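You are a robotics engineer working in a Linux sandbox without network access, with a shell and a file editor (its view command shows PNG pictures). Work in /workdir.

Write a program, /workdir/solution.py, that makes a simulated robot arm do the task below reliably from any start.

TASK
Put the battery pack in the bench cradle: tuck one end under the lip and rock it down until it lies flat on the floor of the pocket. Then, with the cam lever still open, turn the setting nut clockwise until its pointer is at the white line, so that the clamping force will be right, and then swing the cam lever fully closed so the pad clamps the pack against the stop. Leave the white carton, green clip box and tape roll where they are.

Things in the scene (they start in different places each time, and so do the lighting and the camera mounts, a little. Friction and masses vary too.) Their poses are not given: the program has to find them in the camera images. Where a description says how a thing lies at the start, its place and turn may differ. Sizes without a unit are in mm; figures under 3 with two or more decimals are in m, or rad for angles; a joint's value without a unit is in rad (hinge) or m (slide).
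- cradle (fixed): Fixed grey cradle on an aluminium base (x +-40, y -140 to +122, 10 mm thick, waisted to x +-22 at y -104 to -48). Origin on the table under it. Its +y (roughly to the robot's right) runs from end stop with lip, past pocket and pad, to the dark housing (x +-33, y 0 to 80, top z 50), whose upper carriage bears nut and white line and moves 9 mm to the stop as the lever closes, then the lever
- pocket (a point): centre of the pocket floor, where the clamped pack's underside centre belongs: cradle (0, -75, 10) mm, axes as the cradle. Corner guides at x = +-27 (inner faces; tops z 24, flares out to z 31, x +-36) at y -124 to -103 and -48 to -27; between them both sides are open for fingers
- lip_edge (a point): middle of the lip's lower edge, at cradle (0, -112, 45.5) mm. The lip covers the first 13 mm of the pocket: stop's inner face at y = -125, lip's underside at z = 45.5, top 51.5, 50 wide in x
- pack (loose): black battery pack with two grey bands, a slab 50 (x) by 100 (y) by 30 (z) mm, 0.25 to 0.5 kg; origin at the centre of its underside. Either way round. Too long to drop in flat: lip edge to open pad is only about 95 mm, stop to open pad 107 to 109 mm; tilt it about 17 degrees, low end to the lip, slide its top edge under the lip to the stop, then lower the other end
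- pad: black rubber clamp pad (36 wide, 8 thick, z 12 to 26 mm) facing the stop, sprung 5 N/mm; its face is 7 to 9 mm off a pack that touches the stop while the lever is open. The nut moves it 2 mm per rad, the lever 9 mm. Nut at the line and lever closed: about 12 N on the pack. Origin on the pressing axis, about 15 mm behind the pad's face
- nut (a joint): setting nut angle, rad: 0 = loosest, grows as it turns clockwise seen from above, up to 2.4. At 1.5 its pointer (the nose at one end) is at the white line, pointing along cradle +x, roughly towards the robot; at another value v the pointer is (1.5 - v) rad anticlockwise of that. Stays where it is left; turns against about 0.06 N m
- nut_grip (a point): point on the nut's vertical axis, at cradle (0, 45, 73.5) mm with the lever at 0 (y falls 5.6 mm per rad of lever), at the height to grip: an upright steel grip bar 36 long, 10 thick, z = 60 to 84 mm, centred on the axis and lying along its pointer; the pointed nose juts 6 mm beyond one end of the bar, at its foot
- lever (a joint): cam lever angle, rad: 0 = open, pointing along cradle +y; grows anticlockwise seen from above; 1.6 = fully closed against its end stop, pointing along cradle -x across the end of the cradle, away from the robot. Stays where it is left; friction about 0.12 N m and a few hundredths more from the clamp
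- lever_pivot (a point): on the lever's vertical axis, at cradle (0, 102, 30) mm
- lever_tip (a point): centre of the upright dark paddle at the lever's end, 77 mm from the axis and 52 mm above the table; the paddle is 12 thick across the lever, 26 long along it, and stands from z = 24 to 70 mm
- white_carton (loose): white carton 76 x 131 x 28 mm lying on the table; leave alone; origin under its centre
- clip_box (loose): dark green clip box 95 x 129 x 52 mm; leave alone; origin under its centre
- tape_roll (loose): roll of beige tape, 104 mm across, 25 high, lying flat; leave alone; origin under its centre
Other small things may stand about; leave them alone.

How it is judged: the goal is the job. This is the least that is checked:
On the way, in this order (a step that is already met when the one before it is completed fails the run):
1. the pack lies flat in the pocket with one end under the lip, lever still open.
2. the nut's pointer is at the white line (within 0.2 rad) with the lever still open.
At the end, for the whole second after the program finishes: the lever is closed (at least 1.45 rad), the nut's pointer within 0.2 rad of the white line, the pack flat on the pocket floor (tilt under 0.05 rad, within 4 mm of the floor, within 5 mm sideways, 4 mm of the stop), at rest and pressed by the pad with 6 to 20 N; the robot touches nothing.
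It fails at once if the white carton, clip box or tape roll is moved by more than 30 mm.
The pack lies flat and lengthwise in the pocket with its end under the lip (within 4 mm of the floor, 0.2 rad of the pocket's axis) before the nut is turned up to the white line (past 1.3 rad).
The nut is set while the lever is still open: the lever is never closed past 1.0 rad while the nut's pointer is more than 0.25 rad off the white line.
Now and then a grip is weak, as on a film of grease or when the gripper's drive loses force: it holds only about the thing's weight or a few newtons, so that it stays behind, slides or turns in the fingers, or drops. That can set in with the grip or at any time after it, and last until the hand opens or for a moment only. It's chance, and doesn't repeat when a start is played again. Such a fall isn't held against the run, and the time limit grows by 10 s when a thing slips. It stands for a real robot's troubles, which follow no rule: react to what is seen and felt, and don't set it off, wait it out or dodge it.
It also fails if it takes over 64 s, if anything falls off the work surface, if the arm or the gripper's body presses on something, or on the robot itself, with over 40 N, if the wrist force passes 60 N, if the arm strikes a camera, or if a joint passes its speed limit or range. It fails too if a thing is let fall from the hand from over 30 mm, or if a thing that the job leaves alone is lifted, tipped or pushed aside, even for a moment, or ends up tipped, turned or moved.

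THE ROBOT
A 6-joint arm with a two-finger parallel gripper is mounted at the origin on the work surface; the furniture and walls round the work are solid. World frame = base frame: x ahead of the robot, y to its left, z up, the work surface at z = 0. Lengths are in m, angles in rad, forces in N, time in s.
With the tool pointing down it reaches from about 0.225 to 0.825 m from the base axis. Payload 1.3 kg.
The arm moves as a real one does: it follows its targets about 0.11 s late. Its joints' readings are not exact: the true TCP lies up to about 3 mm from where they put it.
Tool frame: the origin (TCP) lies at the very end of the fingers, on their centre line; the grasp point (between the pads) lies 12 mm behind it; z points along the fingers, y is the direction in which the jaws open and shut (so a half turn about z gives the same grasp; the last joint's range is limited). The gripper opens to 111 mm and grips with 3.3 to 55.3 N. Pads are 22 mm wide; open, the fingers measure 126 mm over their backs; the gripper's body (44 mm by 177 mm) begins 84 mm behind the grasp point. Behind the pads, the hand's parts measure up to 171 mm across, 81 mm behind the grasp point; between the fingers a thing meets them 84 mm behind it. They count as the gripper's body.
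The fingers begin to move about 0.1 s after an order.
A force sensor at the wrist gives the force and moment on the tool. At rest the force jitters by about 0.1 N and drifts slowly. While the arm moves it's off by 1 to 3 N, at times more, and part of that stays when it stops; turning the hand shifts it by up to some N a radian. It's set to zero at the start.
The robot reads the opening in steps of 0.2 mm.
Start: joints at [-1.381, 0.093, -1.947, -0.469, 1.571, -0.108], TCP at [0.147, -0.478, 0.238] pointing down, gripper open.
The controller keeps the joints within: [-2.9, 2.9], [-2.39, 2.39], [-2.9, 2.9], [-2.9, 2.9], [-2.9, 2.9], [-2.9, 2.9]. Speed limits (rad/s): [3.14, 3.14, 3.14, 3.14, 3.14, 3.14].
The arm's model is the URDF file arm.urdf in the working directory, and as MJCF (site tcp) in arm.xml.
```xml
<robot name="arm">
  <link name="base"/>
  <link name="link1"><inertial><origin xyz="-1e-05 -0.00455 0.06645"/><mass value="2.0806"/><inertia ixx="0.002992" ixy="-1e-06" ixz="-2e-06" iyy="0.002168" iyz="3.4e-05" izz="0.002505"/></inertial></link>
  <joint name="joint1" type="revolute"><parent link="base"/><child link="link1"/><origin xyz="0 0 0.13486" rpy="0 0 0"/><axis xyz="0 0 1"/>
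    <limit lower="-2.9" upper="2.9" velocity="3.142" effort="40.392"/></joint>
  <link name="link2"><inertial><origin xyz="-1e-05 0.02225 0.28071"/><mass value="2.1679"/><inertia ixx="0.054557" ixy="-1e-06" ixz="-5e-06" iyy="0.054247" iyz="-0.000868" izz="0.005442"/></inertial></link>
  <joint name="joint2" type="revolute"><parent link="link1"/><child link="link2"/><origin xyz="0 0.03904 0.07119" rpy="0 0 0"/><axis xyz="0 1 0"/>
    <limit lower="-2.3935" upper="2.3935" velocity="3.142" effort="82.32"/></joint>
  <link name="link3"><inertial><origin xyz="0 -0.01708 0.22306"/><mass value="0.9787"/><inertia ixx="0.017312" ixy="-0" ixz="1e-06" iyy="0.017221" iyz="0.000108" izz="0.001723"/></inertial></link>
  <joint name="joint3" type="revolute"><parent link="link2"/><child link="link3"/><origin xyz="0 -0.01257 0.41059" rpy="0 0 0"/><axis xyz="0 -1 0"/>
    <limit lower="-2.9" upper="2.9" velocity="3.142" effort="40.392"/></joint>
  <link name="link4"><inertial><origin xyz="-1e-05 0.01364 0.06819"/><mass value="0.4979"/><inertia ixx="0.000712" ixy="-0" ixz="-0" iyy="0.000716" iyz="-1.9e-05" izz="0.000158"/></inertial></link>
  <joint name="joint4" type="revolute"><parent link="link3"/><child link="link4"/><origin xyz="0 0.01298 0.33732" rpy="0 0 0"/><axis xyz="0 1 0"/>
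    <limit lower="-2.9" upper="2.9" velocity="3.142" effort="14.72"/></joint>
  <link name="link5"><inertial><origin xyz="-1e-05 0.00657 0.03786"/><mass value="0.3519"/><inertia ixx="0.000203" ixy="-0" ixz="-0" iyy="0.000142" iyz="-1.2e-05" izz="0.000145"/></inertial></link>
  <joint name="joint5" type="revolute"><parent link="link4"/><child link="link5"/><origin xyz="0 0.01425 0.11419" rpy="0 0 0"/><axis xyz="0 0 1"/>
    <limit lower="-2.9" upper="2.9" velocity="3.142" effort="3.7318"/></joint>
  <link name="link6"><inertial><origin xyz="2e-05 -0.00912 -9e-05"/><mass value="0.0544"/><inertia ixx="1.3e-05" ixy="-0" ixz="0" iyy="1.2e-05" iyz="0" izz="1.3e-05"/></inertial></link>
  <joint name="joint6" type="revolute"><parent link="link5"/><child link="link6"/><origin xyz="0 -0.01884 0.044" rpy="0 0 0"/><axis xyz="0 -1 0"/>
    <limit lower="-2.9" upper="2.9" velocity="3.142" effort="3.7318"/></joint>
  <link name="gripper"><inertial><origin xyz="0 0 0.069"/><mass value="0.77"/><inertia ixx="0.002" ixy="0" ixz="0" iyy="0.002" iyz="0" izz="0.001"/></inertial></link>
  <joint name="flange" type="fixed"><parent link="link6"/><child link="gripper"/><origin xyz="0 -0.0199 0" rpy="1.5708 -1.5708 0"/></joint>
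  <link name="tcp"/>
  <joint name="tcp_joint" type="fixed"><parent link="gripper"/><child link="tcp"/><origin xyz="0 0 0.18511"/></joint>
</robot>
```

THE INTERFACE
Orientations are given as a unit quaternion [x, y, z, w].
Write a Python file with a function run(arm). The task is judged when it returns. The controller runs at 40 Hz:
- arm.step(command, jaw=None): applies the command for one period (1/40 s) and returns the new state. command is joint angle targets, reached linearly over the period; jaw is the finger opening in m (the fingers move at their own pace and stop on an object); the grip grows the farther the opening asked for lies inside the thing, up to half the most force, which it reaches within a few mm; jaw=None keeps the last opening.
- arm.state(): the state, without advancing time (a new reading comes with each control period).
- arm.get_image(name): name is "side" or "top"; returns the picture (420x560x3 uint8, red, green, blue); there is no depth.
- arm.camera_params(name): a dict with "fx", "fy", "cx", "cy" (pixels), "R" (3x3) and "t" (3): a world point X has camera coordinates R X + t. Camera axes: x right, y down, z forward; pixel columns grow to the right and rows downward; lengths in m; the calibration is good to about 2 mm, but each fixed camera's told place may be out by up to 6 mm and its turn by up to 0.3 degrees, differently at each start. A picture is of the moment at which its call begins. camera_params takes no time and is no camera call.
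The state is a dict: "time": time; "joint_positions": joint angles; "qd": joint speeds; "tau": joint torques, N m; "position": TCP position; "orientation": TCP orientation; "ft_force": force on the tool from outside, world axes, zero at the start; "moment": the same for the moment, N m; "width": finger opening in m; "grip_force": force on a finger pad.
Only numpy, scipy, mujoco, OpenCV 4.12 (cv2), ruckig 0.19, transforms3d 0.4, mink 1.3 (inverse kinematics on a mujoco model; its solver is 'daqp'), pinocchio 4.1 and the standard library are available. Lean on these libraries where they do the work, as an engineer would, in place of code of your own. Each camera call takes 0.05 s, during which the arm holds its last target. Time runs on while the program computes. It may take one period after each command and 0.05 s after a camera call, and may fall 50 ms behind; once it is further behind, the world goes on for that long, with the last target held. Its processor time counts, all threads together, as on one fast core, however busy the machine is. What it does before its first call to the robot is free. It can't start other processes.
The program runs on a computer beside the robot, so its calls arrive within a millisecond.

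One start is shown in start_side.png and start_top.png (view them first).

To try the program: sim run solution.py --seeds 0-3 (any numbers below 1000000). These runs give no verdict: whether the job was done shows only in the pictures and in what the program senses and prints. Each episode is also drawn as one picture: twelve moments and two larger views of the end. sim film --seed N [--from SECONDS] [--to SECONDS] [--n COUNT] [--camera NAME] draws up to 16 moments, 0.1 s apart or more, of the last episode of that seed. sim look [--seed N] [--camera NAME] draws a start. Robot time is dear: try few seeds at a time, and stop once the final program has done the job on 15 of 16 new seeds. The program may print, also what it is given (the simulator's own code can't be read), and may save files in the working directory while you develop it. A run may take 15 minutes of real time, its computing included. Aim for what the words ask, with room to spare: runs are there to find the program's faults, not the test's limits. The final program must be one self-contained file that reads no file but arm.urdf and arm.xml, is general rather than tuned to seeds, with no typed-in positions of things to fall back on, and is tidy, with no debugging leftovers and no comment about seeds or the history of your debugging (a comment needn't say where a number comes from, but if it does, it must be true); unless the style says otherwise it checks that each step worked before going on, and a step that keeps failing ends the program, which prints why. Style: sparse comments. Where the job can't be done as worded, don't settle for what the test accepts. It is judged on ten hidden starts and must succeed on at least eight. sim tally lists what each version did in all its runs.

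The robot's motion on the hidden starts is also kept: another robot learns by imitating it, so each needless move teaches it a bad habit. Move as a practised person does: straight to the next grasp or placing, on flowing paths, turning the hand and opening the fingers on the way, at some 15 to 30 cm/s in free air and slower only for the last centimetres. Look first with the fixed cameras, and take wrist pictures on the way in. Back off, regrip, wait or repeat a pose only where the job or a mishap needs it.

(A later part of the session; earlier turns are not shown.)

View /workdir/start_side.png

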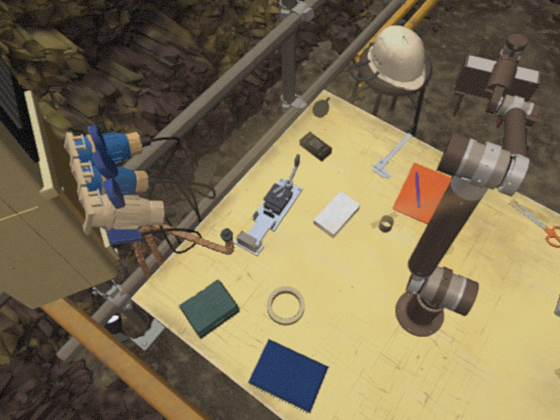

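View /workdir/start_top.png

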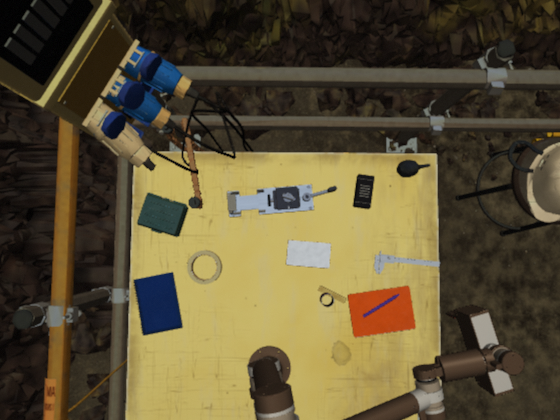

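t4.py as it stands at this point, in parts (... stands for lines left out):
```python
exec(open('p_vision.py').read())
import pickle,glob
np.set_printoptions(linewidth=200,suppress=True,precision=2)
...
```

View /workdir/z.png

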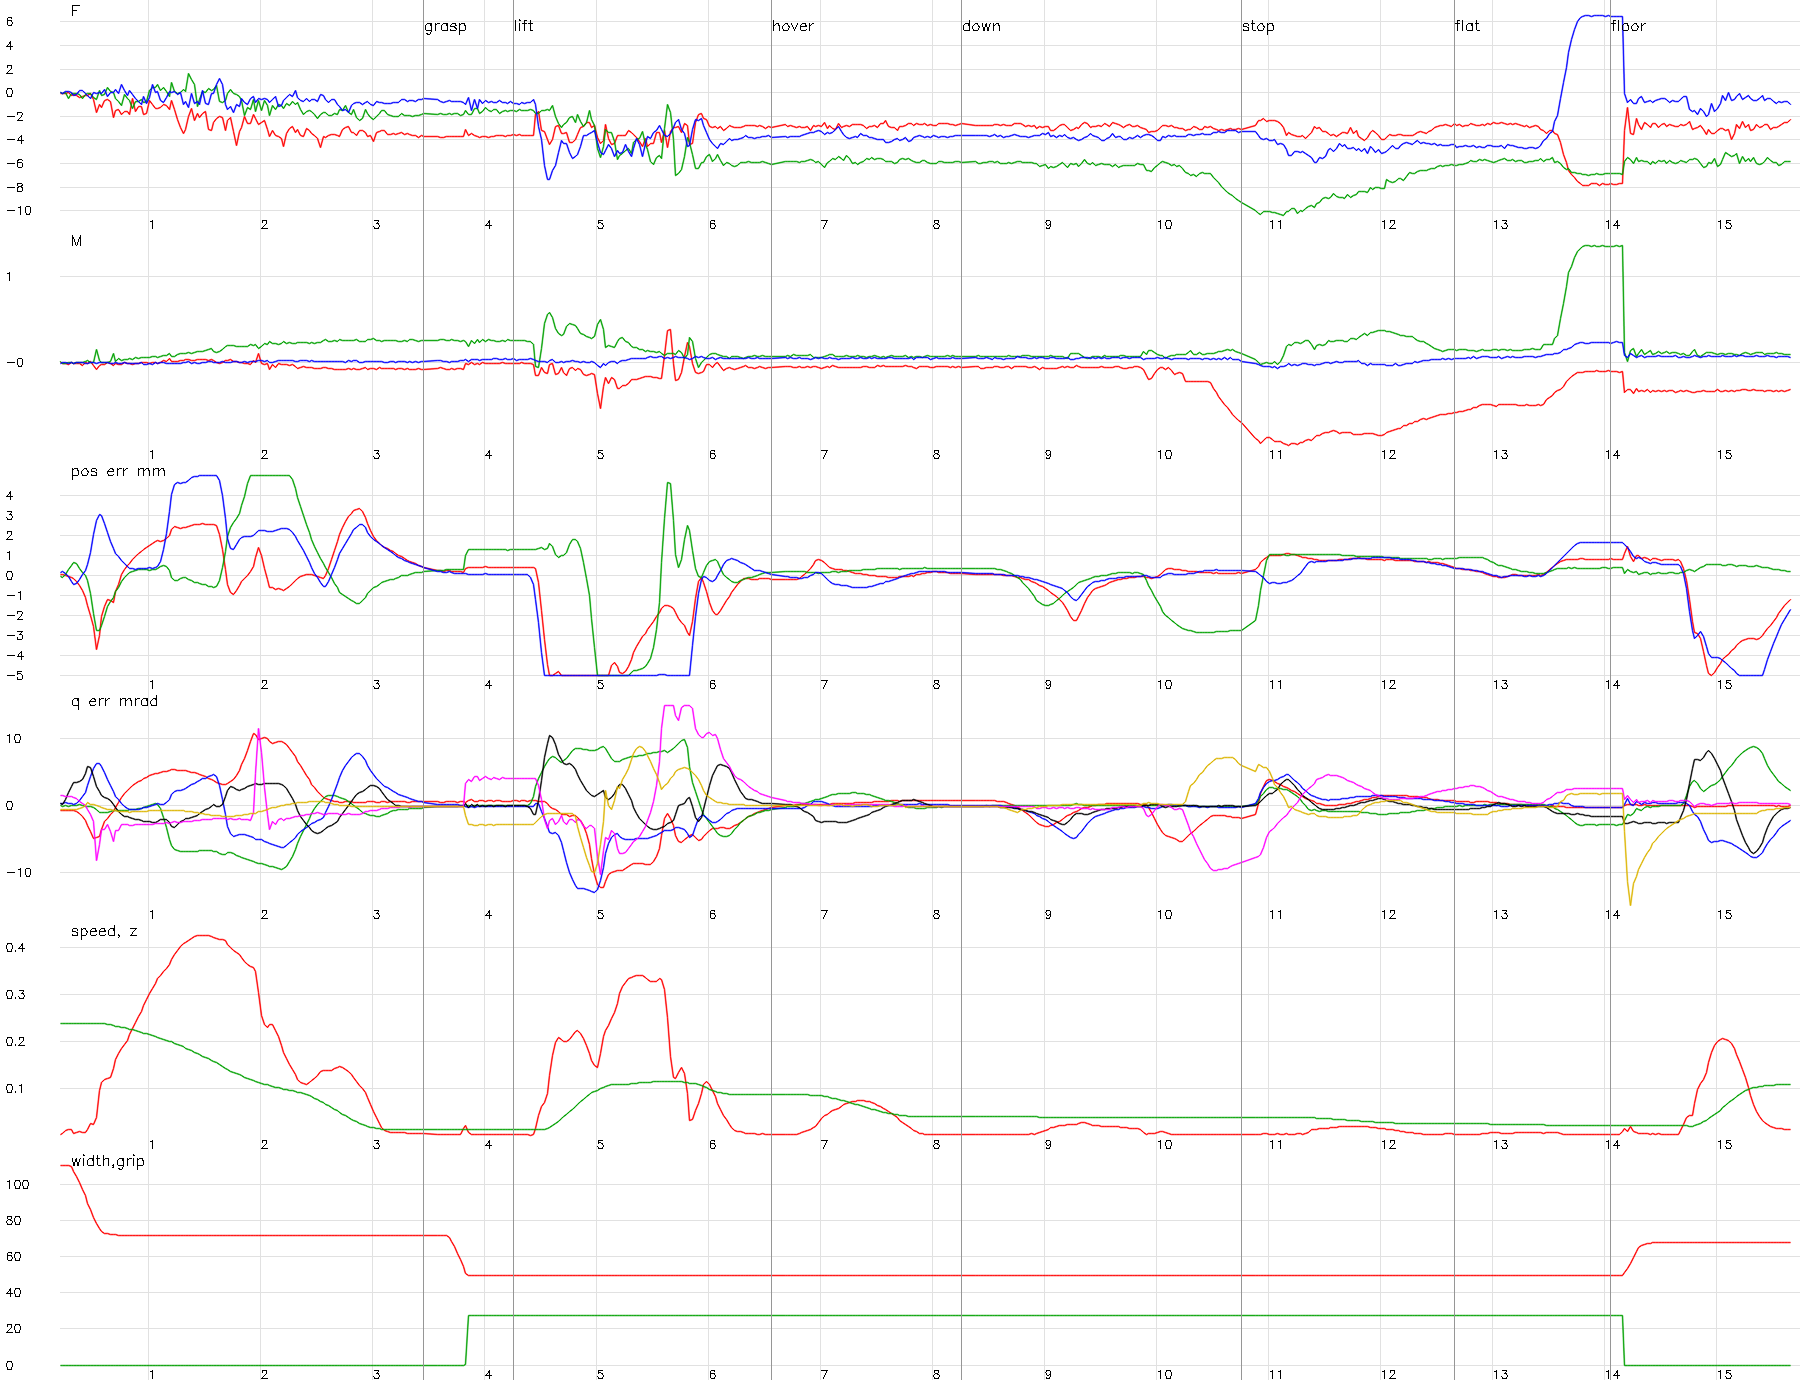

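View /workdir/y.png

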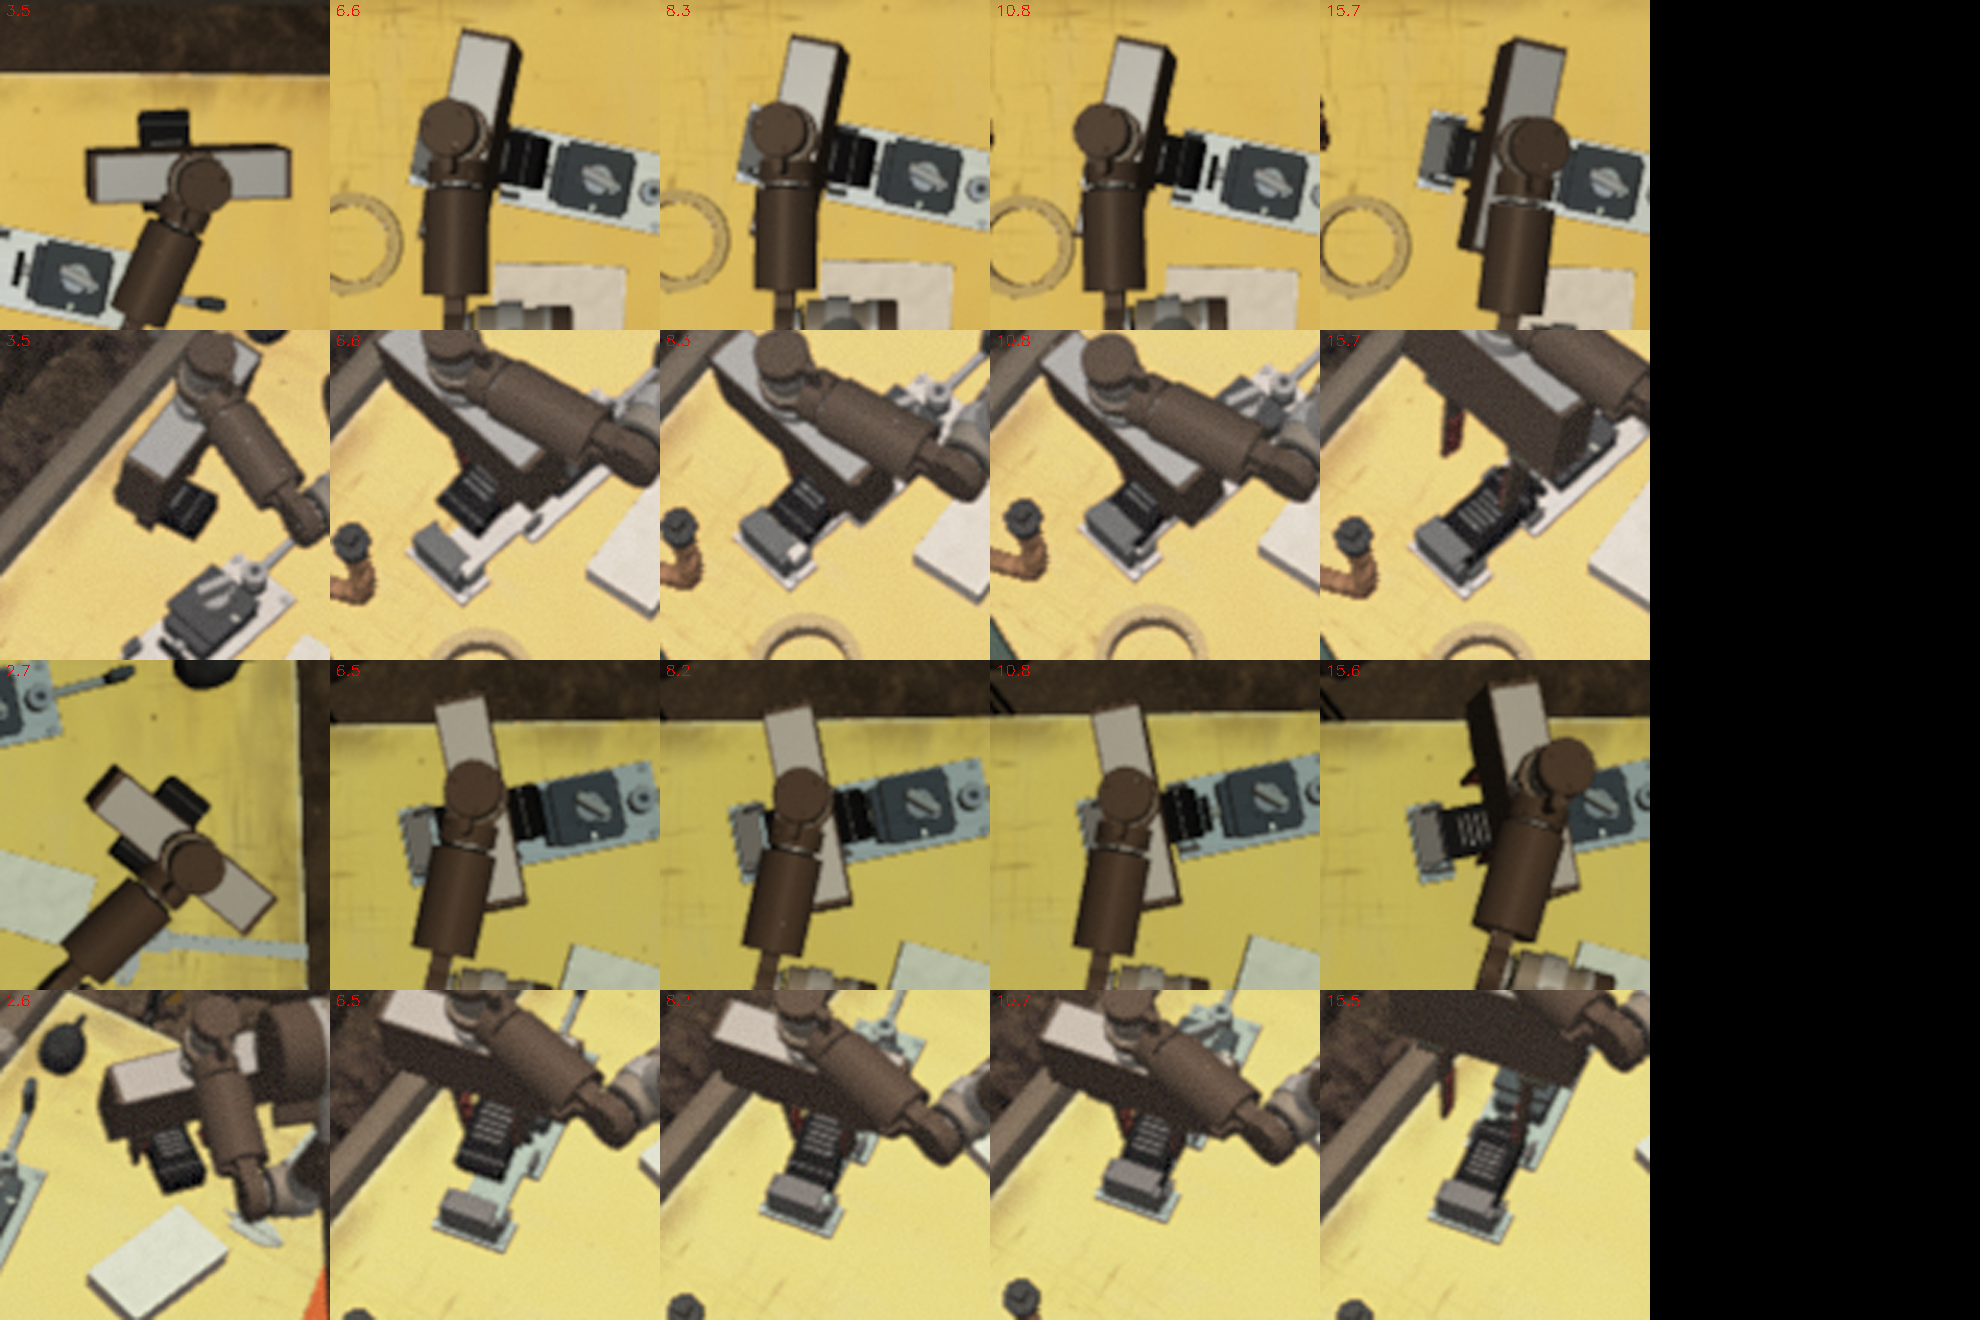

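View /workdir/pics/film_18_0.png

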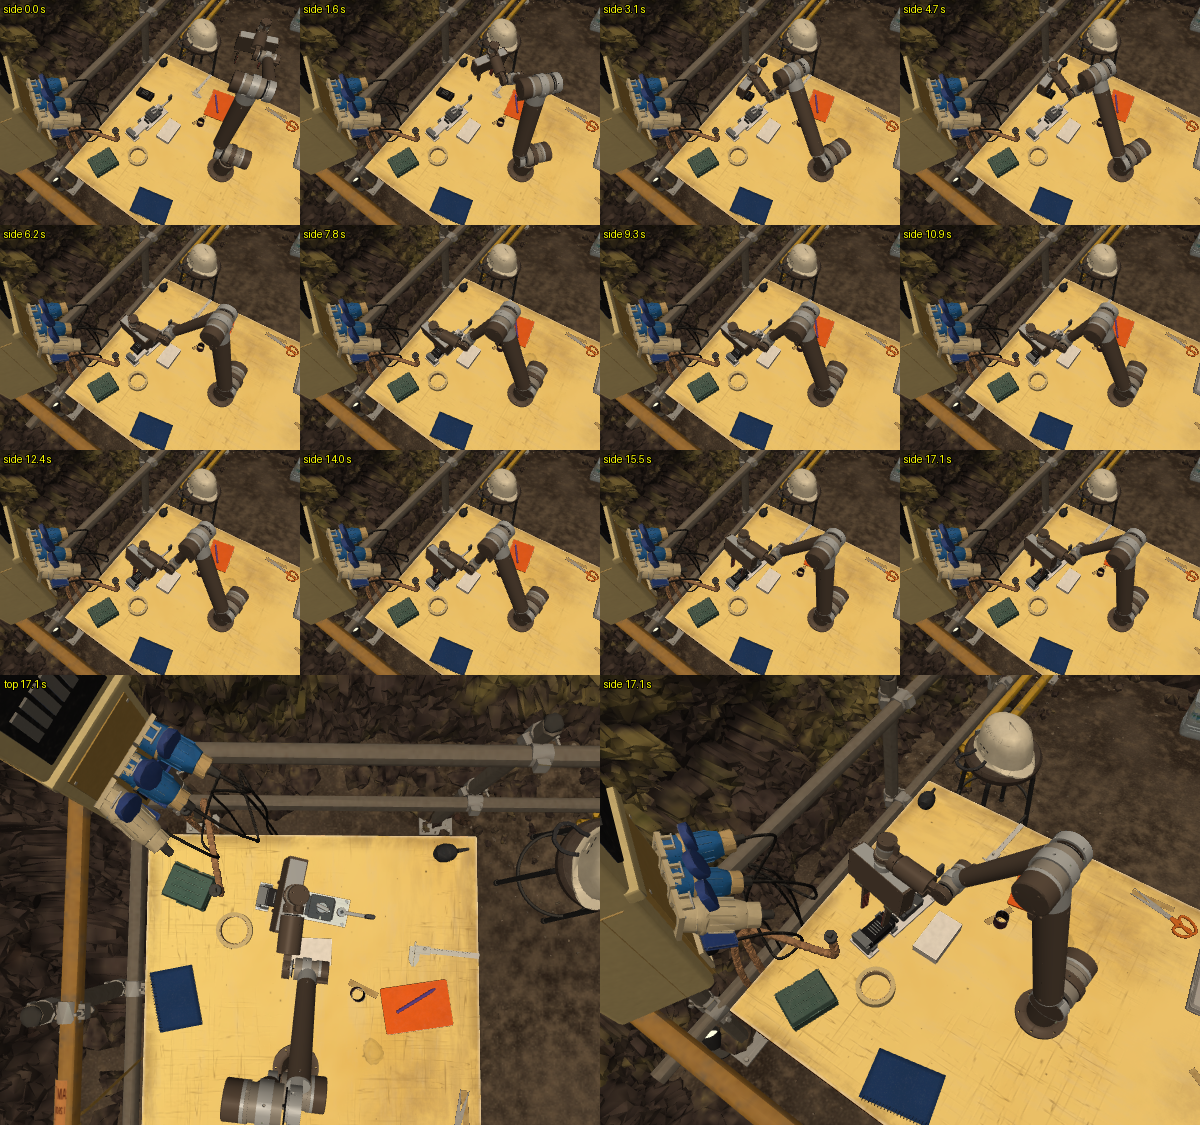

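```bash
cd /workdir; python - <<'E'
s=open('p_vision.py').read()
s=s.replace('''CRADLE_TOP = [HOUSING, LIP, box(-36, 36, -124, -103, 24, 31),
              box(-36, 36, -48, -27, 24, 31), box(-20, 10, 100, 190, 24, 40)]
''','''PAD = box(-18, 18, -18, -9, 12, 26)
GUIDES = [box(x, x + 9, y, y + 21, 12, 31) for x in (-36, 27) for y in (-124, -48)]
CRADLE_TOP = [HOUSING, LIP, PAD, *GUIDES, box(-20, 10, 100, 190, 24, 40)]
''')
s=s.replace('''def apply(T''','''def as_pose(T, near_yaw):
    yaw, tilt, roll = Rotation.from_matrix(T[:3, :3]).as_euler("ZXY")
    return np.r_[T[:3, 3], near_yaw + (yaw - near_yaw + np.pi) % (2 * np.pi) - np.pi, tilt, roll]


def apply(T''')
s=s.replace('''class Failure(Exception):
    """A step that cannot be made to work."""
''','''class Failure(Exception):
    """A step that cannot be made to work."""


class Dropped(Exception):
    """The pack has left the fingers."""
''')
s+='''

def fit_region(views, guess, spread):
    """Pose of the pack's centre whose silhouette covers most evidence (cross-entropy search).

    views are (camera, evidence); evidence is +1 on the pack, -1 off it and 0 where unknown.
    """
    half = np.array([0.025, 0.05, 0.015])
    points, areas = [], []
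    for axis in range(3):
        ticks = [(np.arange(n) + 0.5) * 2 / n - 1 for n in (6, 12, 4)]
        ticks[axis] = np.array([-1.0, 1.0])
        faces = np.stack(np.meshgrid(*ticks), -1).reshape(-1, 3) * half
        points.append(faces)
        areas.append(np.tile(np.eye(3)[axis] * half.prod() / half[axis] / len(faces), (len(faces), 1)))
    points, areas = np.vstack(points), np.vstack(areas)
    random = np.random.default_rng(0)
    mean, cov = np.array(guess, float), np.diag(np.square(spread))
    for _ in range(12):
        poses = random.multivariate_normal(mean, cov, 200)
        R = Rotation.from_euler("ZXY", poses[:, 3:]).as_matrix()
        poses[:, 2] = np.maximum(poses[:, 2], abs(R[:, 2]) @ half)
        world = points @ R.transpose(0, 2, 1) + poses[:, None, :3]
        score = np.zeros(len(poses))
        for camera, evidence in views:
            ray = (camera.place - mean[:3]) / np.linalg.norm(camera.place - mean[:3])
            pixels = camera.project(world).astype(np.float32)
            values = cv2.remap(evidence, pixels[..., 0], pixels[..., 1], cv2.INTER_LINEAR)
            score += (values * abs((ray @ R) @ areas.T)).sum(1)
        best = poses[np.argsort(score)[-25:]]
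        mean, cov = best.mean(0), 0.3 * cov + 0.7 * np.cov(best.T)
    return score.max(), mean
'''
s=s.replace("    return p, good.sum() / max(len(good), 1), [","    return p, good.sum() / max(len(good), 1), [")
open('p_vision.py','w').write(s)

s=open('p_scene.py').read()
s=s.replace('''"""Where the cradle and pack are, in the frame of the arm's own position readings.''','''"""What the two fixed cameras tell.''')
s=s.replace("self.images, self.joints = {}, {}","self.images, self.joints, self.background = {}, {}, {}")
s=s.replace('''    def look(self, names=("side", "top")):
        for name in names:''','''    def look(self):
        for name in ("side", "top"):''')
a=s.index('    def hand(self');b=s.index('    def sight(self')
s=s[:a]+'''    @property
    def cradle(self):
        return self.placed(self.CRADLE)

    def hand(self, name):
        return self.robot.hand_frame(self.joints[name])

    def arm_parts(self, name):
        return self.robot.links(self.joints[name])

    def hand_parts(self, name):
        x = self.robot.state["width"] / 2 / MM
        fingers = [box(x, x + 14, -13, 13, 0, 96), box(-x - 14, -x, -13, 13, 0, 96)]
        return [apply(self.hand(name), part) for part in [HAND_BODY, *fingers]]

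    def cradle_parts(self):
        return [apply(self.cradle, part) for part in CRADLE_TOP]

'''+s[b:]
s=s.replace('''    def cradle_parts(self):
        return [apply(self.placed(self.CRADLE), part) for part in CRADLE_TOP]

''','')
s=s.replace('self.hand(self.joints[name])','self.hand(name)').replace('''                T = self.placed(block) if block else self.hand(joints) if kind == "hand" else np.eye(4)
''','''                T = self.placed(block) if block else np.eye(4)
                if kind == "hand":
                    T = self.robot.hand_frame(joints)
''')
s=s.replace('''self.cameras["side"].correct(self.x[6:12])
''','''self.cameras["side"].correct(self.x[6:12])
            self.robot.correct(self.x[self.JOINTS])
''')
s=s.replace('''-whiteness(image), self.arm_parts(name), reaches)
''','''-whiteness(image), self.arm_parts(name), reaches)
        self.solve()
''').replace('''        self.sight_hand((7, 3, 2))
        self.solve()
''','''        self.sight_hand((7, 3, 2))
''').replace('def sight_hand(self, reaches)','def sight_hand(self, reaches=(3, 2))')
s=s.replace('"cradle", name, self.placed(self.CRADLE)','"cradle", name, self.cradle').replace('        cradle = self.placed(self.CRADLE)\n','').replace('return cradle @ frame','return self.cradle @ frame').replace('axis = self.placed(self.CRADLE) @','axis = self.cradle @')
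s=s.replace('''        self.sightings = [s for s in self.sightings if s[0] != "pack"]
''','')
s=s.replace('''        if not any(found):
            raise Failure("the pack is not in the pictures")
        self.solve()
        return score
''','''        if score < 0.6 or not any(found):
            raise Failure("the pack is not in the pictures")
        self.solve()
        for name, image in self.images.items():
            self.background[name] = shade(image)
            self.paint(name, self.background[name], [apply(self.placed(self.PACK), 1.2 * PACK)], 1.0)
        return self.placed(self.PACK)

    def paint(self, name, canvas, parts, value):
        for part in parts:
            corners = cv2.convexHull(np.round(self.cameras[name].project(part)).astype(np.int32))
            cv2.fillConvexPoly(canvas, corners, value)

    def fit_pack(self, place, spread):
        """Fit the pack's outline near place(name, 0). Returns the parameters and whether it fitted."""
        views = [(self.cameras[name], brightness(image),
                  self.cradle_parts() + self.hand_parts(name) + self.arm_parts(name))
                 for name, image in self.images.items()]
        p, share, seen = fit_outline(views, place, np.zeros(len(spread)), spread, [PACK], (4, 3, 2, 2))
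        dbg('fit_pack', p, share, [len(s[0]) for s in seen])
        return p, share, [len(points) for points, _, _ in seen]

    def search_pack(self):
        """Full pose of the pack after a mishap, or None if too little of it shows."""
        evidence = {}
        for name, image in self.images.items():
            contrast = np.maximum(self.background[name] - 0.25, 0.01)
            cover = ((self.background[name] - shade(image)) / contrast).clip(0, 1)
            evidence[name] = ((2 * cover - 1) * (2 * contrast).clip(0, 1)).astype(np.float32)
            self.paint(name, evidence[name], self.hand_parts(name) + self.arm_parts(name), 0.0)
        view, xs, ys = table_view(self.cameras["top"], evidence["top"], 0.04, 0.004)
        score, x, y, yaw = best_match([view], xs, ys, [(PACK, (1,))], np.arange(0, np.pi, np.pi / 12))
        views = [(self.cameras[name], evidence[name]) for name in evidence]
        _, pose = max((fit_region(views, [x, y, 0.035, yaw, 0, roll], [0.008, 0.008, 0.02, 0.15, 0.3, 0.4])
                       for roll in (0, np.pi / 2)), key=lambda result: result[0])
        p, share, counts = self.fit_pack(lambda p: frame(*(pose + p)) @ frame(z=-0.015), [0.002] * 3 + [0.05] * 3)
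        dbg('search', score, pose)
        if score < 0.2 or share < 0.7 or min(counts) < 20:
            return None
        return frame(*(pose + p)) @ frame(z=-0.015)
''')
s=s.replace('''def best_match(''','''def shade(image):
    """Brightness as a share of the table's, with fine light print taken out."""
    bright = brightness(image)
    table = np.median(bright[yellowness(image) > 50])
    return cv2.morphologyEx(bright / table, cv2.MORPH_OPEN, np.ones((3, 3)))


def best_match(''')
s=s.replace('def nut_setting(self, lever, names, settings)','def nut_setting(self, lever)').replace('''        cost = np.zeros(len(settings))
        for name in names:
            camera = self.cameras[name]
''','''        settings = np.arange(0, 2.41, 0.05)
        cost = np.zeros(len(settings))
        for name, camera in self.cameras.items():
''').replace("near place(name, 0). Returns the parameters and whether it fitted.","near place(0): parameters, share found, points found per camera.")
open('p_scene.py','w').write(s)
E
cat > p_robot.py <<'E'


# ------------------------------------------------------------------ motion

def blend(start, *legs):
    """Waypoints, one a period, along overlapping legs given as (goal, start time, duration)."""
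    t = np.arange(1, np.ceil(max(begin + span for _, begin, span in legs) / DT) + 1) * DT
    path, last = np.tile(np.array(start, float), (len(t), 1)), np.array(start, float)
    for goal, begin, span in legs:
        ramp = min(span / 2, 0.55)
        speed = 1 - np.cos(np.pi * (np.minimum(t - begin, begin + span - t) / ramp).clip(0, 1))
        path += np.outer(speed.cumsum() / speed.sum(), goal - last)
        last = np.array(goal, float)
    return path


def travel_time(a, b):
    return 0.55 + max(0.2, np.linalg.norm((b - a)[:3]) / 0.29, abs(b[3] - a[3]) / 1.8)


def at_height(pose, z):
    return np.r_[pose[:2], z, pose[3:]]


class Robot:
    """Cartesian control. A pose is (x, y, z, yaw, tilt, roll) of the hand frame, whose origin
    is the TCP, with z up the hand and x along the jaws."""

    TOOL_TO_HAND = np.array([[0.0, -1, 0], [-1, 0, 0], [0, 0, -1]])
    BALL = np.array([v / np.linalg.norm(v) for v in np.mgrid[-1:2, -1:2, -1:2].reshape(3, -1).T if v.any()])

    def __init__(self, arm):
        self.arm = arm
        self.model = mujoco.MjModel.from_xml_path("arm.xml")
        self.data = mujoco.MjData(self.model)
        self.state = arm.state()
        self.q = np.array(self.state["joint_positions"])
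        self.bias = np.zeros(6)
        self.pose = as_pose(self.hand_frame(self.q), self.q[0] + np.pi / 2 - self.q[5])
        self.jaw = self.state["width"]
        self.carrying = False
        self.loads = deque([np.zeros(6)], maxlen=4)
        self.tare()

    def correct(self, bias):
        """Adopt a new estimate of the joint readings' error, without moving."""
        self.bias = bias.copy()
        self.pose = as_pose(self.hand_frame(self.q), self.pose[3])

    def hand_frame(self, joints):
        self.data.qpos[:] = joints + self.bias
        mujoco.mj_kinematics(self.model, self.data)
        T = np.eye(4)
        T[:3, :3] = self.data.site_xmat[0].reshape(3, 3) @ self.TOOL_TO_HAND
        T[:3, 3] = self.data.site_xpos[0]
        return T

    def jacobian(self):
        """At the joints last given to hand_frame."""
        J = np.zeros((6, 6))
        mujoco.mj_comPos(self.model, self.data)
        mujoco.mj_jacSite(self.model, self.data, J[:3], J[3:], 0)
        return J

    def links(self, joints):
        """Convex stand-ins for the links, to tell what they hide from a camera."""
        up = self.hand_frame(joints)[:3, 2]
        P = self.data.xpos
        capsules = [(P[1] * [1, 1, 0.35], P[1], 0.048), (P[1], P[2], 0.07), (P[2], P[3], 0.06),
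                    (P[3], P[4], 0.055), (P[4], P[6], 0.036), (P[7] + 0.02 * up, P[7] + 0.05 * up, 0.032)]
        return [np.vstack([a + r * self.BALL, b + r * self.BALL]) for a, b, r in capsules]

    @property
    def actual(self):
        return self.hand_frame(self.state["joint_positions"])

    def tare(self):
        self.rest, self.give = np.mean(self.loads, axis=0), np.zeros(6)

    @property
    def force(self):
        return (self.loads[-1] - self.rest)[:3]

    @property
    def moment(self):
        return (self.loads[-1] - self.rest)[3:]

    def send(self, pose):
        goal, q = frame(*pose), self.q.copy()
        for _ in range(3):
            T = self.hand_frame(q)
            error = np.r_[goal[:3, 3] - T[:3, 3], Rotation.from_matrix(goal[:3, :3] @ T[:3, :3].T).as_rotvec()]
            J = self.jacobian()
            q += np.linalg.solve(J.T @ J + 1e-6 * np.eye(6), J.T @ error)
        self.q = self.q + (q - self.q) / max(1.0, abs(q - self.q).max() / (2.5 * DT))
        self.pose = np.array(pose)
        self.state = self.arm.step(self.q, self.jaw)
        self.loads.append(np.r_[self.state["ft_force"], self.state["moment"]])
        if self.carrying and self.state["width"] < self.jaw + 0.003:
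            self.carrying = False
            raise Dropped

    def hold(self, seconds):
        for _ in range(round(seconds / DT)):
            self.send(self.pose)

    def move(self, *legs):
        for pose in blend(self.pose, *legs):
            self.send(pose)

    def feel(self, path, until=lambda: False, limit=14.0):
        """Follow a path, giving way to contact. True if until() was met or the force limit ended it."""
        for pose in path:
            push = np.linalg.norm(self.force)
            if push > limit or until():
                return True
            if push > 4.0:
                self.give[:3] += self.force * (1 - 4.0 / push) * 1.2 * MM * DT
            self.send(pose + self.give)
        return False

    def relax(self):
        """Take the target back to where the hand is, which ends any pressing."""
        self.send(as_pose(self.actual, self.pose[3]))

    def set_jaw(self, width):
        """Open or close, and wait until the fingers have arrived or grip something."""
        closing, self.jaw = width < self.state["width"], width
        for _ in range(round(1.0 / DT)):
            self.send(self.pose)
            if abs(self.state["width"] - width) < 0.004 or (closing and self.state["grip_force"] > 15):
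                return

    def reach(self, goal, clear_height, jaw, drop_time):
        """Rise if need be, cross at clear_height and come down on the goal, in one flowing move."""
        over = at_height(goal, clear_height)
        rise = max(0.0, clear_height - self.pose[2])
        up = at_height(self.pose, self.pose[2] + rise)
        rise_time = 0.45 + rise / 0.25
        begin, span = (0.45 * rise_time if rise > 0.005 else 0.0), travel_time(up, over)
        for pose in blend(self.pose, (up, 0, rise_time), (over, begin, span), (goal, begin + span - 0.4, drop_time)):
            if pose[2] > clear_height - 0.015:
                self.jaw = jaw
            self.send(pose)
        self.jaw = jaw
E
cat > p_task.py <<'E'


# -------------------------------------------------------------------- task

STOP_Y, FLOOR_Z = -0.125, 0.010
NUT_LINE, LEVER_CLOSED = 1.5, 1.6
CLEAR_HEIGHT = 0.105
PACK_OPENING, PACK_SQUEEZE = 0.067, 0.022
# The hand leans back on the pack, so that it stands nearly upright while the pack is tilted.
GRASP = frame(z=0.011, tilt=np.radians(-12))

# Stages of the tuck: x, y of the low end's top edge, z of its bottom edge, tilt.
ABOVE = np.array([0, -0.1075, 0.100, np.radians(20)])
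LINED_UP = np.array([0, -0.1075, 0.052, np.radians(20)])
LOWERED = np.array([0, -0.1075, FLOOR_Z + 0.0025, np.radians(20)])
TUCKED = np.array([0, STOP_Y - 0.002, FLOOR_Z + 0.0013, np.radians(15)])
FLAT = np.array([0, STOP_Y - 0.001, FLOOR_Z + 0.001, 0])
PRESSED = np.array([0, STOP_Y, FLOOR_Z - 0.005, 0])


class Job:
    def __init__(self, arm):
        self.robot = Robot(arm)
        self.scene = Scene(arm, self.robot)
        self.home = self.robot.pose.copy()
        self.scene.look()
        self.scene.find_cradle()
        self.start = self.scene.find_pack()
        self.read_controls()
        self.grasp = GRASP
        self.side_shift = 0.0

    def read_controls(self):
        self.lever = self.scene.lever_angle()
        self.nut = self.scene.nut_setting(self.lever)
        dbg('controls', self.lever, self.nut)

    def in_cradle(self, T):
        """Hand pose for a frame given in the cradle's."""
        return as_pose(self.scene.cradle @ T, np.pi)

    def holding_at(self, stage):
        """Hand pose that puts the held pack at a stage of the tuck."""
        x, y, z, tilt = stage
        low_edge = frame(x + self.side_shift, y + 0.03 * np.sin(tilt), z, 0, tilt)
        return self.in_cradle(low_edge @ frame(y=0.05) @ self.grasp)

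    def stage_of(self, pack):
        T = np.linalg.inv(self.scene.cradle) @ pack
        bottom, top = apply(T, np.array([[0, -0.05, 0], [0, -0.05, 0.03]]))
        return np.array([bottom[0] - self.side_shift, top[1], bottom[2], np.arcsin(T[2, 1])])

    def stage(self):
        return self.stage_of(self.robot.actual @ np.linalg.inv(self.grasp))

    def tuck_path(self, start, *legs):
        return map(self.holding_at, blend(start, *legs))

    def pick(self, pack):
        """Grip the pack across its middle. False if the fingers did not find it."""
        robot = self.robot
        if not -1.9 < as_pose(pack, np.pi)[3] - np.pi < 1.2 and not as_pose(pack, 0)[3] % (2 * np.pi) < 3.6:
            pass
        yaw = as_pose(pack, np.pi)[3]
        if not 0.45 <= yaw < 0.45 + np.pi:
            pack = pack @ frame(yaw=np.pi)
        goal = as_pose(pack @ GRASP, 2.0)
        robot.reach(goal, max(0.085, goal[2] + 0.06), PACK_OPENING, 0.95)
        robot.hold(0.1)
        mark('close')
        robot.set_jaw(PACK_SQUEEZE)
        if abs(robot.state["width"] - 0.05) > 0.003:
            return False
        self.scene.look()
        before = self.scene.placed(Scene.PACK)
        self.scene.sight_hand()
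        pack = self.scene.placed(Scene.PACK) @ np.linalg.inv(before) @ pack
        _, y, z, _, tilt, _ = as_pose(np.linalg.inv(pack) @ robot.actual, 0)
        self.grasp = frame(0, y, z, 0, tilt)
        dbg('grasp', y, z, tilt)
        robot.carrying = True
        return True

    def carry(self):
        robot, above = self.robot, self.holding_at(ABOVE)
        robot.reach(self.holding_at(LINED_UP), above[2], PACK_SQUEEZE, 0.7)

    def check_grip(self):
        """Look at the held pack and allow for any slip. False if it must be gripped anew."""
        scene = self.scene
        self.robot.hold(0.1)
        scene.look()
        scene.sight_hand()
        hand, held = scene.hand("side"), np.linalg.inv(self.grasp)

        def slipped(p):
            return frame(0, p[0], p[1], 0, p[2]) @ held

        p, share, counts = scene.fit_pack(lambda p: hand @ slipped(p), [0.004, 0.004, 0.08])
        if share < 0.6 or sum(counts) < 15:
            return False
        if np.hypot(p[0], p[1]) > 0.0025 or abs(p[2]) > 0.05:
            self.grasp = np.linalg.inv(slipped(p))
        _, y, z, _, tilt, _ = as_pose(self.grasp, 0) - as_pose(GRASP, 0)
        return abs(y) < 0.01 and z < 0.01 and abs(tilt) < 0.25

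    def tuck(self, start):
        """Lower the low end, slide it under the lip and rock the pack flat. False if it jams."""
        robot = self.robot
        mark('tuck')
        robot.hold(0.05)
        robot.tare()
        if start[2] > LOWERED[2] + 0.01:
            legs = (LOWERED, 0, 1.1), (TUCKED, 0.95, 0.9)
        else:
            legs = (TUCKED, 0, 0.9),
        path = list(self.tuck_path(start, *legs))
        jammed = robot.feel(path)
        robot.feel([path[-1]] * 16, until=lambda: self.stage()[1] < STOP_Y + 0.003)
        dbg('tucked', self.stage(), robot.force, robot.give[:3])
        if jammed or self.stage()[1] > STOP_Y + 0.0045:
            return False
        mark('rock')
        up = np.array([0, 0, 1.0])
        robot.feel(self.tuck_path(TUCKED, (FLAT, 0, 1.1), (PRESSED, 0.9, 0.9)),
                   until=lambda: self.stage()[3] < 0.015 and robot.force @ up > 2.5)
        dbg('flat', self.stage(), robot.force, robot.give[:3])
        return self.stage()[3] < 0.04 and self.stage()[2] < FLOOR_Z + 0.004

    def back_out(self):
        robot, now = self.robot, self.stage()
        # A corner caught on a guide twists the hand, which tells on which side it is.
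        if now[1] > STOP_Y + 0.0045 and abs(robot.moment[2]) > 0.05:
            self.side_shift -= 0.002 * np.sign(robot.moment[2])
        robot.relax()
        now = self.stage()
        raised = np.r_[now[:3], max(now[3], TUCKED[3])]
        clear = np.r_[0, LOWERED[1], max(now[2], LOWERED[2]), LOWERED[3]]
        for pose in self.tuck_path(now, (raised, 0, 0.6), (clear, 0.4, 0.7), (LINED_UP, 0.9, 0.7)):
            robot.send(pose)

    def release(self):
        self.robot.carrying = False
        self.robot.set_jaw(PACK_OPENING)

    def put_down(self):
        """Set the pack down where it was found, to grip it anew."""
        robot = self.robot
        spot = self.start if 0.45 <= as_pose(self.start, np.pi)[3] < 0.45 + np.pi else self.start @ frame(yaw=np.pi)
        goal = as_pose(spot @ self.grasp, 2.0)
        robot.reach(at_height(goal, 0.06), 0.15, PACK_SQUEEZE, 0.9)
        robot.hold(0.2)
        robot.tare()
        robot.feel(blend(robot.pose, (at_height(goal, 0.006), 0, 1.8)), until=lambda: robot.force[2] > 4)
        robot.relax()
        self.release()

    def place(self, pack):
        """One go at taking the pack from where it lies into the pocket."""
        if not self.pick(pack):
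            self.release()
            return False
        stage = self.stage()
        in_pocket = abs(stage[0]) < 0.01 and -0.13 < stage[1] < -0.1 and stage[2] < 0.017
        if in_pocket:
            self.back_out()
        else:
            self.carry()
        for _ in range(3):
            if not self.check_grip():
                break
            if self.tuck(self.stage_of(frame(*self.robot.pose) @ np.linalg.inv(self.grasp))):
                probe(self)
                self.release()
                return True
            print("the pack jammed on the way in")
            self.back_out()
        self.put_down()
        return False

    def pack_is_seated(self):
        seat = self.scene.cradle @ frame(0, STOP_Y + 0.05, FLOOR_Z)
        p, share, counts = self.scene.fit_pack(lambda p: seat @ frame(*p), [0.002, 0.003, 0.003, 0.03, 0.05])
        return share > 0.6 and sum(counts) >= 15 and p[2] < 0.004 and abs(p[4]) < 0.06

    def find_again(self):
        robot = self.robot
        robot.jaw = PACK_OPENING
        for pose in (at_height(robot.pose, max(robot.pose[2], 0.14)), self.home):
            robot.move((pose, 0, travel_time(robot.pose, pose)))
            robot.hold(0.2)
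            self.scene.look()
            pack = self.scene.search_pack()
            if pack is not None:
                return pack
        raise Failure("the pack cannot be found again")

    def load_pack(self):
        """Ends with the pack seen to be seated and the open fingers round the nut's bar."""
        pack = self.start
        for _ in range(4):
            try:
                if self.place(pack):
                    self.reach_nut()
                    self.scene.look()
                    if self.pack_is_seated():
                        return
                print("the pack is not in place yet")
            except Dropped:
                print("the pack slipped out of the fingers")
            pack = self.find_again()
        raise Failure("the pack would not go into the pocket")

    def nut_pose(self, setting):
        return self.in_cradle(frame(0, 0.045 - 0.0056 * self.lever, 0.065, NUT_LINE - setting - np.pi / 2))

    def reach_nut(self):
        mark('to nut')
        self.robot.reach(self.nut_pose(self.nut), CLEAR_HEIGHT, 0.034, 0.7)

    def turn_nut(self):
        robot, goal = self.robot, self.nut_pose(NUT_LINE)
        robot.hold(0.05)
        robot.tare()
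        robot.set_jaw(0.0)
        mark('turn')
        robot.feel(blend(robot.pose, (goal, 0, 0.5 + 0.6 * abs(goal[3] - robot.pose[3]))), limit=25)
        robot.feel([goal] * 20, until=lambda: abs(as_pose(robot.actual, goal[3])[3] - goal[3]) < 0.03)
        dbg('turned', as_pose(robot.actual, goal[3]) - goal, robot.state['width'], robot.force, robot.give[:3])
        robot.set_jaw(0.026)

    def behind_paddle(self, angle, gap=0.0):
        """Hand pose at which the shut fingers are about to push the paddle at this lever angle."""
        reach = 0.006 + 0.011 * abs(np.cos(angle)) + 0.009 * abs(np.sin(angle)) + gap
        x, y, z = apply(frame(y=0.102, yaw=angle), np.array([reach, 0.077, 0.05]))
        return self.in_cradle(frame(x, y, z, -np.pi / 2))

    def set_nut(self):
        """Ends with the pointer seen at the line and the shut fingers behind the lever's paddle."""
        for attempt in range(4):
            if attempt:
                print("the nut's pointer is not at the line yet")
                self.reach_nut()
            self.turn_nut()
            mark('to lever')
            self.robot.reach(self.behind_paddle(self.lever, 0.008), CLEAR_HEIGHT, 0.0, 0.7)
            self.scene.look()
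            self.nut = self.scene.nut_setting(self.lever)
            dbg('nut', self.nut)
            if abs(self.nut - NUT_LINE) < 0.12:
                return
        raise Failure("the nut would not turn to the line")

    def close_lever(self):
        robot = self.robot
        robot.tare()
        mark('lever')

        def short_of_closed():
            return (self.scene.cradle[:3, 1] @ (robot.actual[:3, 3] - self.behind_paddle(LEVER_CLOSED)[:3]))

        def at_end_stop():
            return short_of_closed() < 0.005 and robot.force @ self.scene.cradle[:3, 1] > 5.5

        sweep = blend([self.lever, 0.008], ([self.lever, 0], 0, 0.4), ([LEVER_CLOSED, 0], 0.1, 1.6),
                      ([LEVER_CLOSED, -0.008], 1.3, 1.0))
        path = [self.behind_paddle(*p) for p in sweep]
        stopped = robot.feel(path + [path[-1]] * 20, until=at_end_stop, limit=18)
        short = short_of_closed()
        dbg('lever', stopped, short, robot.force)
        back = self.behind_paddle(LEVER_CLOSED - max(short, 0) / 0.077, 0.008)
        robot.move((back, 0, 0.4), (at_height(back, CLEAR_HEIGHT), 0.15, 0.7))
        robot.hold(0.1)
        if not stopped or abs(short) > 0.007:
            raise Failure("the lever did not reach its end stop")


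def run(arm):
    try:
        job = Job(arm)
        job.load_pack()
        job.set_nut()
        job.close_lever()
        print("done: pack seated, nut at the line, lever closed")
    except Failure as failure:
        print("stopped:", failure)
E
python - <<'E'
s=open('/workdir/p_task.py').read()
s=s.replace('''        if not -1.9 < as_pose(pack, np.pi)[3] - np.pi < 1.2 and not as_pose(pack, 0)[3] % (2 * np.pi) < 3.6:
            pass
''','')
open('/workdir/p_task.py','w').write(s)
s=open('/workdir/p_vision.py').read()
s=s.replace('import cv2\n','from collections import deque\n\nimport cv2\n',1)
open('/workdir/p_vision.py','w').write(s)
E
cat >> wrap.py <<'E'
def dbg(*a): print('%.2f'%_A[0].state()['time'],*[round(x,4) if isinstance(x,float) else x for x in a])
PROBE=True
def probe(j):
    if not PROBE: return
    r=j.robot;b=r.pose.copy();ex=j.scene.cradle[:3,0];b[2]+=.003;b[:3]+=j.scene.cradle[:3,1]*.002;r.move((b,0,.3));r.hold(.3);r.tare();o=[]
    for sg in(1,-1):
        g=b.copy();g[:3]+=ex*sg*.008
        r.feel(blend(r.pose,(g,0,2.)),until=lambda:r.force@ex*sg<-2.5);o.append(j.stage()[0]);r.move((b,0,.3))
    dbg('PROBE',np.array(o)*1e3,np.mean(o)*1e3);b[2]-=.002;r.move((b,0,.3))
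E
cat > build.sh <<'E'
cat p_vision.py p_scene.py p_robot.py p_task.py > all.py; cat all.py wrap.py > dev.py
grep -vE '^\s*(dbg|mark|probe)\(' all.py > solution.py
E
sh build.sh; sim run dev.py --seeds 2-5
```

```text
seed 2: ran (28.53 s, 0.06 s of it while the program computed)
  peaks (forces smoothed over 0.04 s; joint_speed as a share of its limit): {'wrist_N': 11.35, 'joint_speed': 0.56}
  printed:
    0.16 controls 0.0977 0.45
    3.53 grasp 0.0004 0.0114 -0.208
    6.08 fit_pack [-0.002   0.0036 -0.0289] 0.8431 [21, 22]
    7.71 tucked [-0.0037 -0.1096  0.0141  0.3186] [-4.7292 -7.4641 11.8001] [-0.0004 -0.0005  0.0015]
    the pack jammed on the way in
    9.53 fit_pack [ 0.0009 -0.      0.0093] 0.75 [20, 7]
    11.21 tucked [-0.0024 -0.1136  0.0135  0.3102] [-5.0681 -6.9164 11.4607] [-0.0005 -0.0005  0.0012]
    the pack jammed on the way in
    13.03 fit_pack [ 0.0006 -0.     -0.0017] 0.7632 [20, 9]
    14.93 tucked [-0.0008 -0.1254  0.0127  0.2649] [-0.222  -1.033   2.5244] [-0.0005 -0.0002  0.0008]
    15.96 flat [ 0.0001 -0.1246  0.0131  0.0133] [-1.5728 -2.8069  7.6497] [-0.0005 -0.0015  0.0023]
    18.63 PROBE [3.0074 0.0045] 1.5059
    20.88 fit_pack [-0.0013  0.001  -0.0024  0.0004  0.0068] 0.9851 [28, 38]
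    22.38 turned [-0.0002 -0.0001  0.0001  0.0129 -0.0006 -0.0005] 0.0099 [ 1.7874 -1.0636  1.2662] [-0.0009  0.0001  0.001 ]
    24.31 nut 1.5
    26.28 lever True -0.0007 [-3.7388 -4.9745 -0.0441]
    done: pack seated, nut at the line, lever closed
    log/77757.pkl
seed 3: ran (30.68 s, 0.08 s of it while the program computed)
  peaks (forces smoothed over 0.04 s; joint_speed as a share of its limit): {'wrist_N': 11.83, 'joint_speed': 0.56}
  printed:
    0.18 controls 0.1971 0.2
    3.23 grasp -0.001 0.0113 -0.2087
    5.78 fit_pack [ 0.001   0.0043 -0.0367] 0.8684 [21, 12]
    7.56 tucked [-0.0028 -0.111   0.0154  0.3081] [-2.0113 -8.1811 11.3607] [-0.0005 -0.0011  0.0034]
    the pack jammed on the way in
    9.38 fit_pack [0.0001 0.0006 0.0077] 0.8485 [20, 8]
    11.28 tucked [-0.0018 -0.1261  0.015   0.2698] [ 0.9194 -2.1842  7.6557] [ 0.0001 -0.0012  0.0033]
    12.51 flat [ 0.0008 -0.1244  0.0152  0.0008] [ 3.906  -0.7964  2.9213] [ 0.0009 -0.0016  0.0058]
    the pack jammed on the way in
    14.33 fit_pack [-0.0014  0.0013 -0.017 ] 0.7576 [18, 7]
    16.23 tucked [-0.0009 -0.1252  0.0121  0.2652] [ 0.2801 -0.5659  1.4338] [0. 0. 0.]
    17.53 flat [-0.0017 -0.1219  0.0132  0.0146] [-0.23   -1.1835  9.9351] [-0.     -0.0003  0.0026]
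    20.51 PROBE [0.7199 0.3992] 0.5595
    22.78 fit_pack [ 0.0006  0.0009 -0.0011  0.0094  0.0012] 0.9839 [22, 39]
    24.43 turned [-0.0024  0.0008  0.0002  0.0192  0.0024  0.0001] 0.0099 [0.4552 0.4303 1.7638] [-0.0031  0.0007  0.0044]
    26.36 nut 1.55
    28.43 lever True -0.002 [ 0.0339 -5.7681  2.9506]
    done: pack seated, nut at the line, lever closed
    log/18283.pkl
seed 4: ran (21.14 s, 0.07 s of it while the program computed)
  peaks (forces smoothed over 0.04 s; joint_speed as a share of its limit): {'wrist_N': 8.44, 'joint_speed': 0.51}
  printed:
    0.17 controls 0.1816 0.65
    3.22 grasp -0.0014 0.0114 -0.2104
    5.32 fit_pack [ 0.0003  0.0022 -0.0248] 0.8824 [22, 8]
    7.22 tucked [-0.     -0.1256  0.0112  0.2652] [-0.058  -0.6303  0.0873] [0. 0. 0.]
    8.52 flat [-0.0002 -0.1256  0.0102  0.0014] [-1.0252 -0.9098  2.8284] [0. 0. 0.]
    11.24 PROBE [ 3.2056 -0.8489] 1.1784
    13.52 fit_pack [-0.0014  0.0007 -0.0027  0.0009  0.0003] 0.9818 [25, 29]
    14.89 turned [-0.0005  0.0008 -0.0001  0.0258  0.0001  0.0003] 0.0099 [-1.9088 -0.8327  3.4225] [-0.0018  0.0003  0.0024]
    16.82 nut 1.5
    18.89 lever True -0.0016 [-1.8855 -5.2672  1.8005]
    done: pack seated, nut at the line, lever closed
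    log/89648.pkl
seed 5: ran (22.07 s, 0.07 s of it while the program computed)
  peaks (forces smoothed over 0.04 s; joint_speed as a share of its limit): {'wrist_N': 6.67, 'joint_speed': 0.54}
  printed:
    0.17 controls 0.0505 0.55
    3.38 grasp -0.0001 0.0107 -0.2084
    6.00 fit_pack [-0.0012  0.0023 -0.0053] 0.8667 [25, 14]
    7.90 tucked [-0.0008 -0.1253  0.012   0.263 ] [-1.8007 -1.0678  4.9995] [-0. -0.  0.]
    8.93 flat [-0.0007 -0.1247  0.0122  0.0148] [ 0.1657 -2.0603  4.2038] [-0.0003 -0.0005  0.0016]
    12.20 PROBE [ 3.1661 -0.8227] 1.1717
    14.47 fit_pack [-0.0014 -0.0004 -0.0016  0.0047  0.0073] 1.0 [30, 37]
    15.90 turned [-0.0004  0.0002 -0.0001  0.0157  0.0005  0.0004] 0.0099 [-0.8728  0.8657 -0.288 ] [-0. -0.  0.]
    17.82 nut 1.5
    19.82 lever True -0.0013 [-1.739  -5.6534  0.7346]
    done: pack seated, nut at the line, lever closed
    log/28648.pkl
seed 2 drawn, picture: /workdir/pics/film_22_2.png
seed 3 drawn, picture: /workdir/pics/film_22_3.png
seed 4 drawn, picture: /workdir/pics/film_22_4.png
seed 5 drawn, picture: /workdir/pics/film_22_5.png
4 run
```

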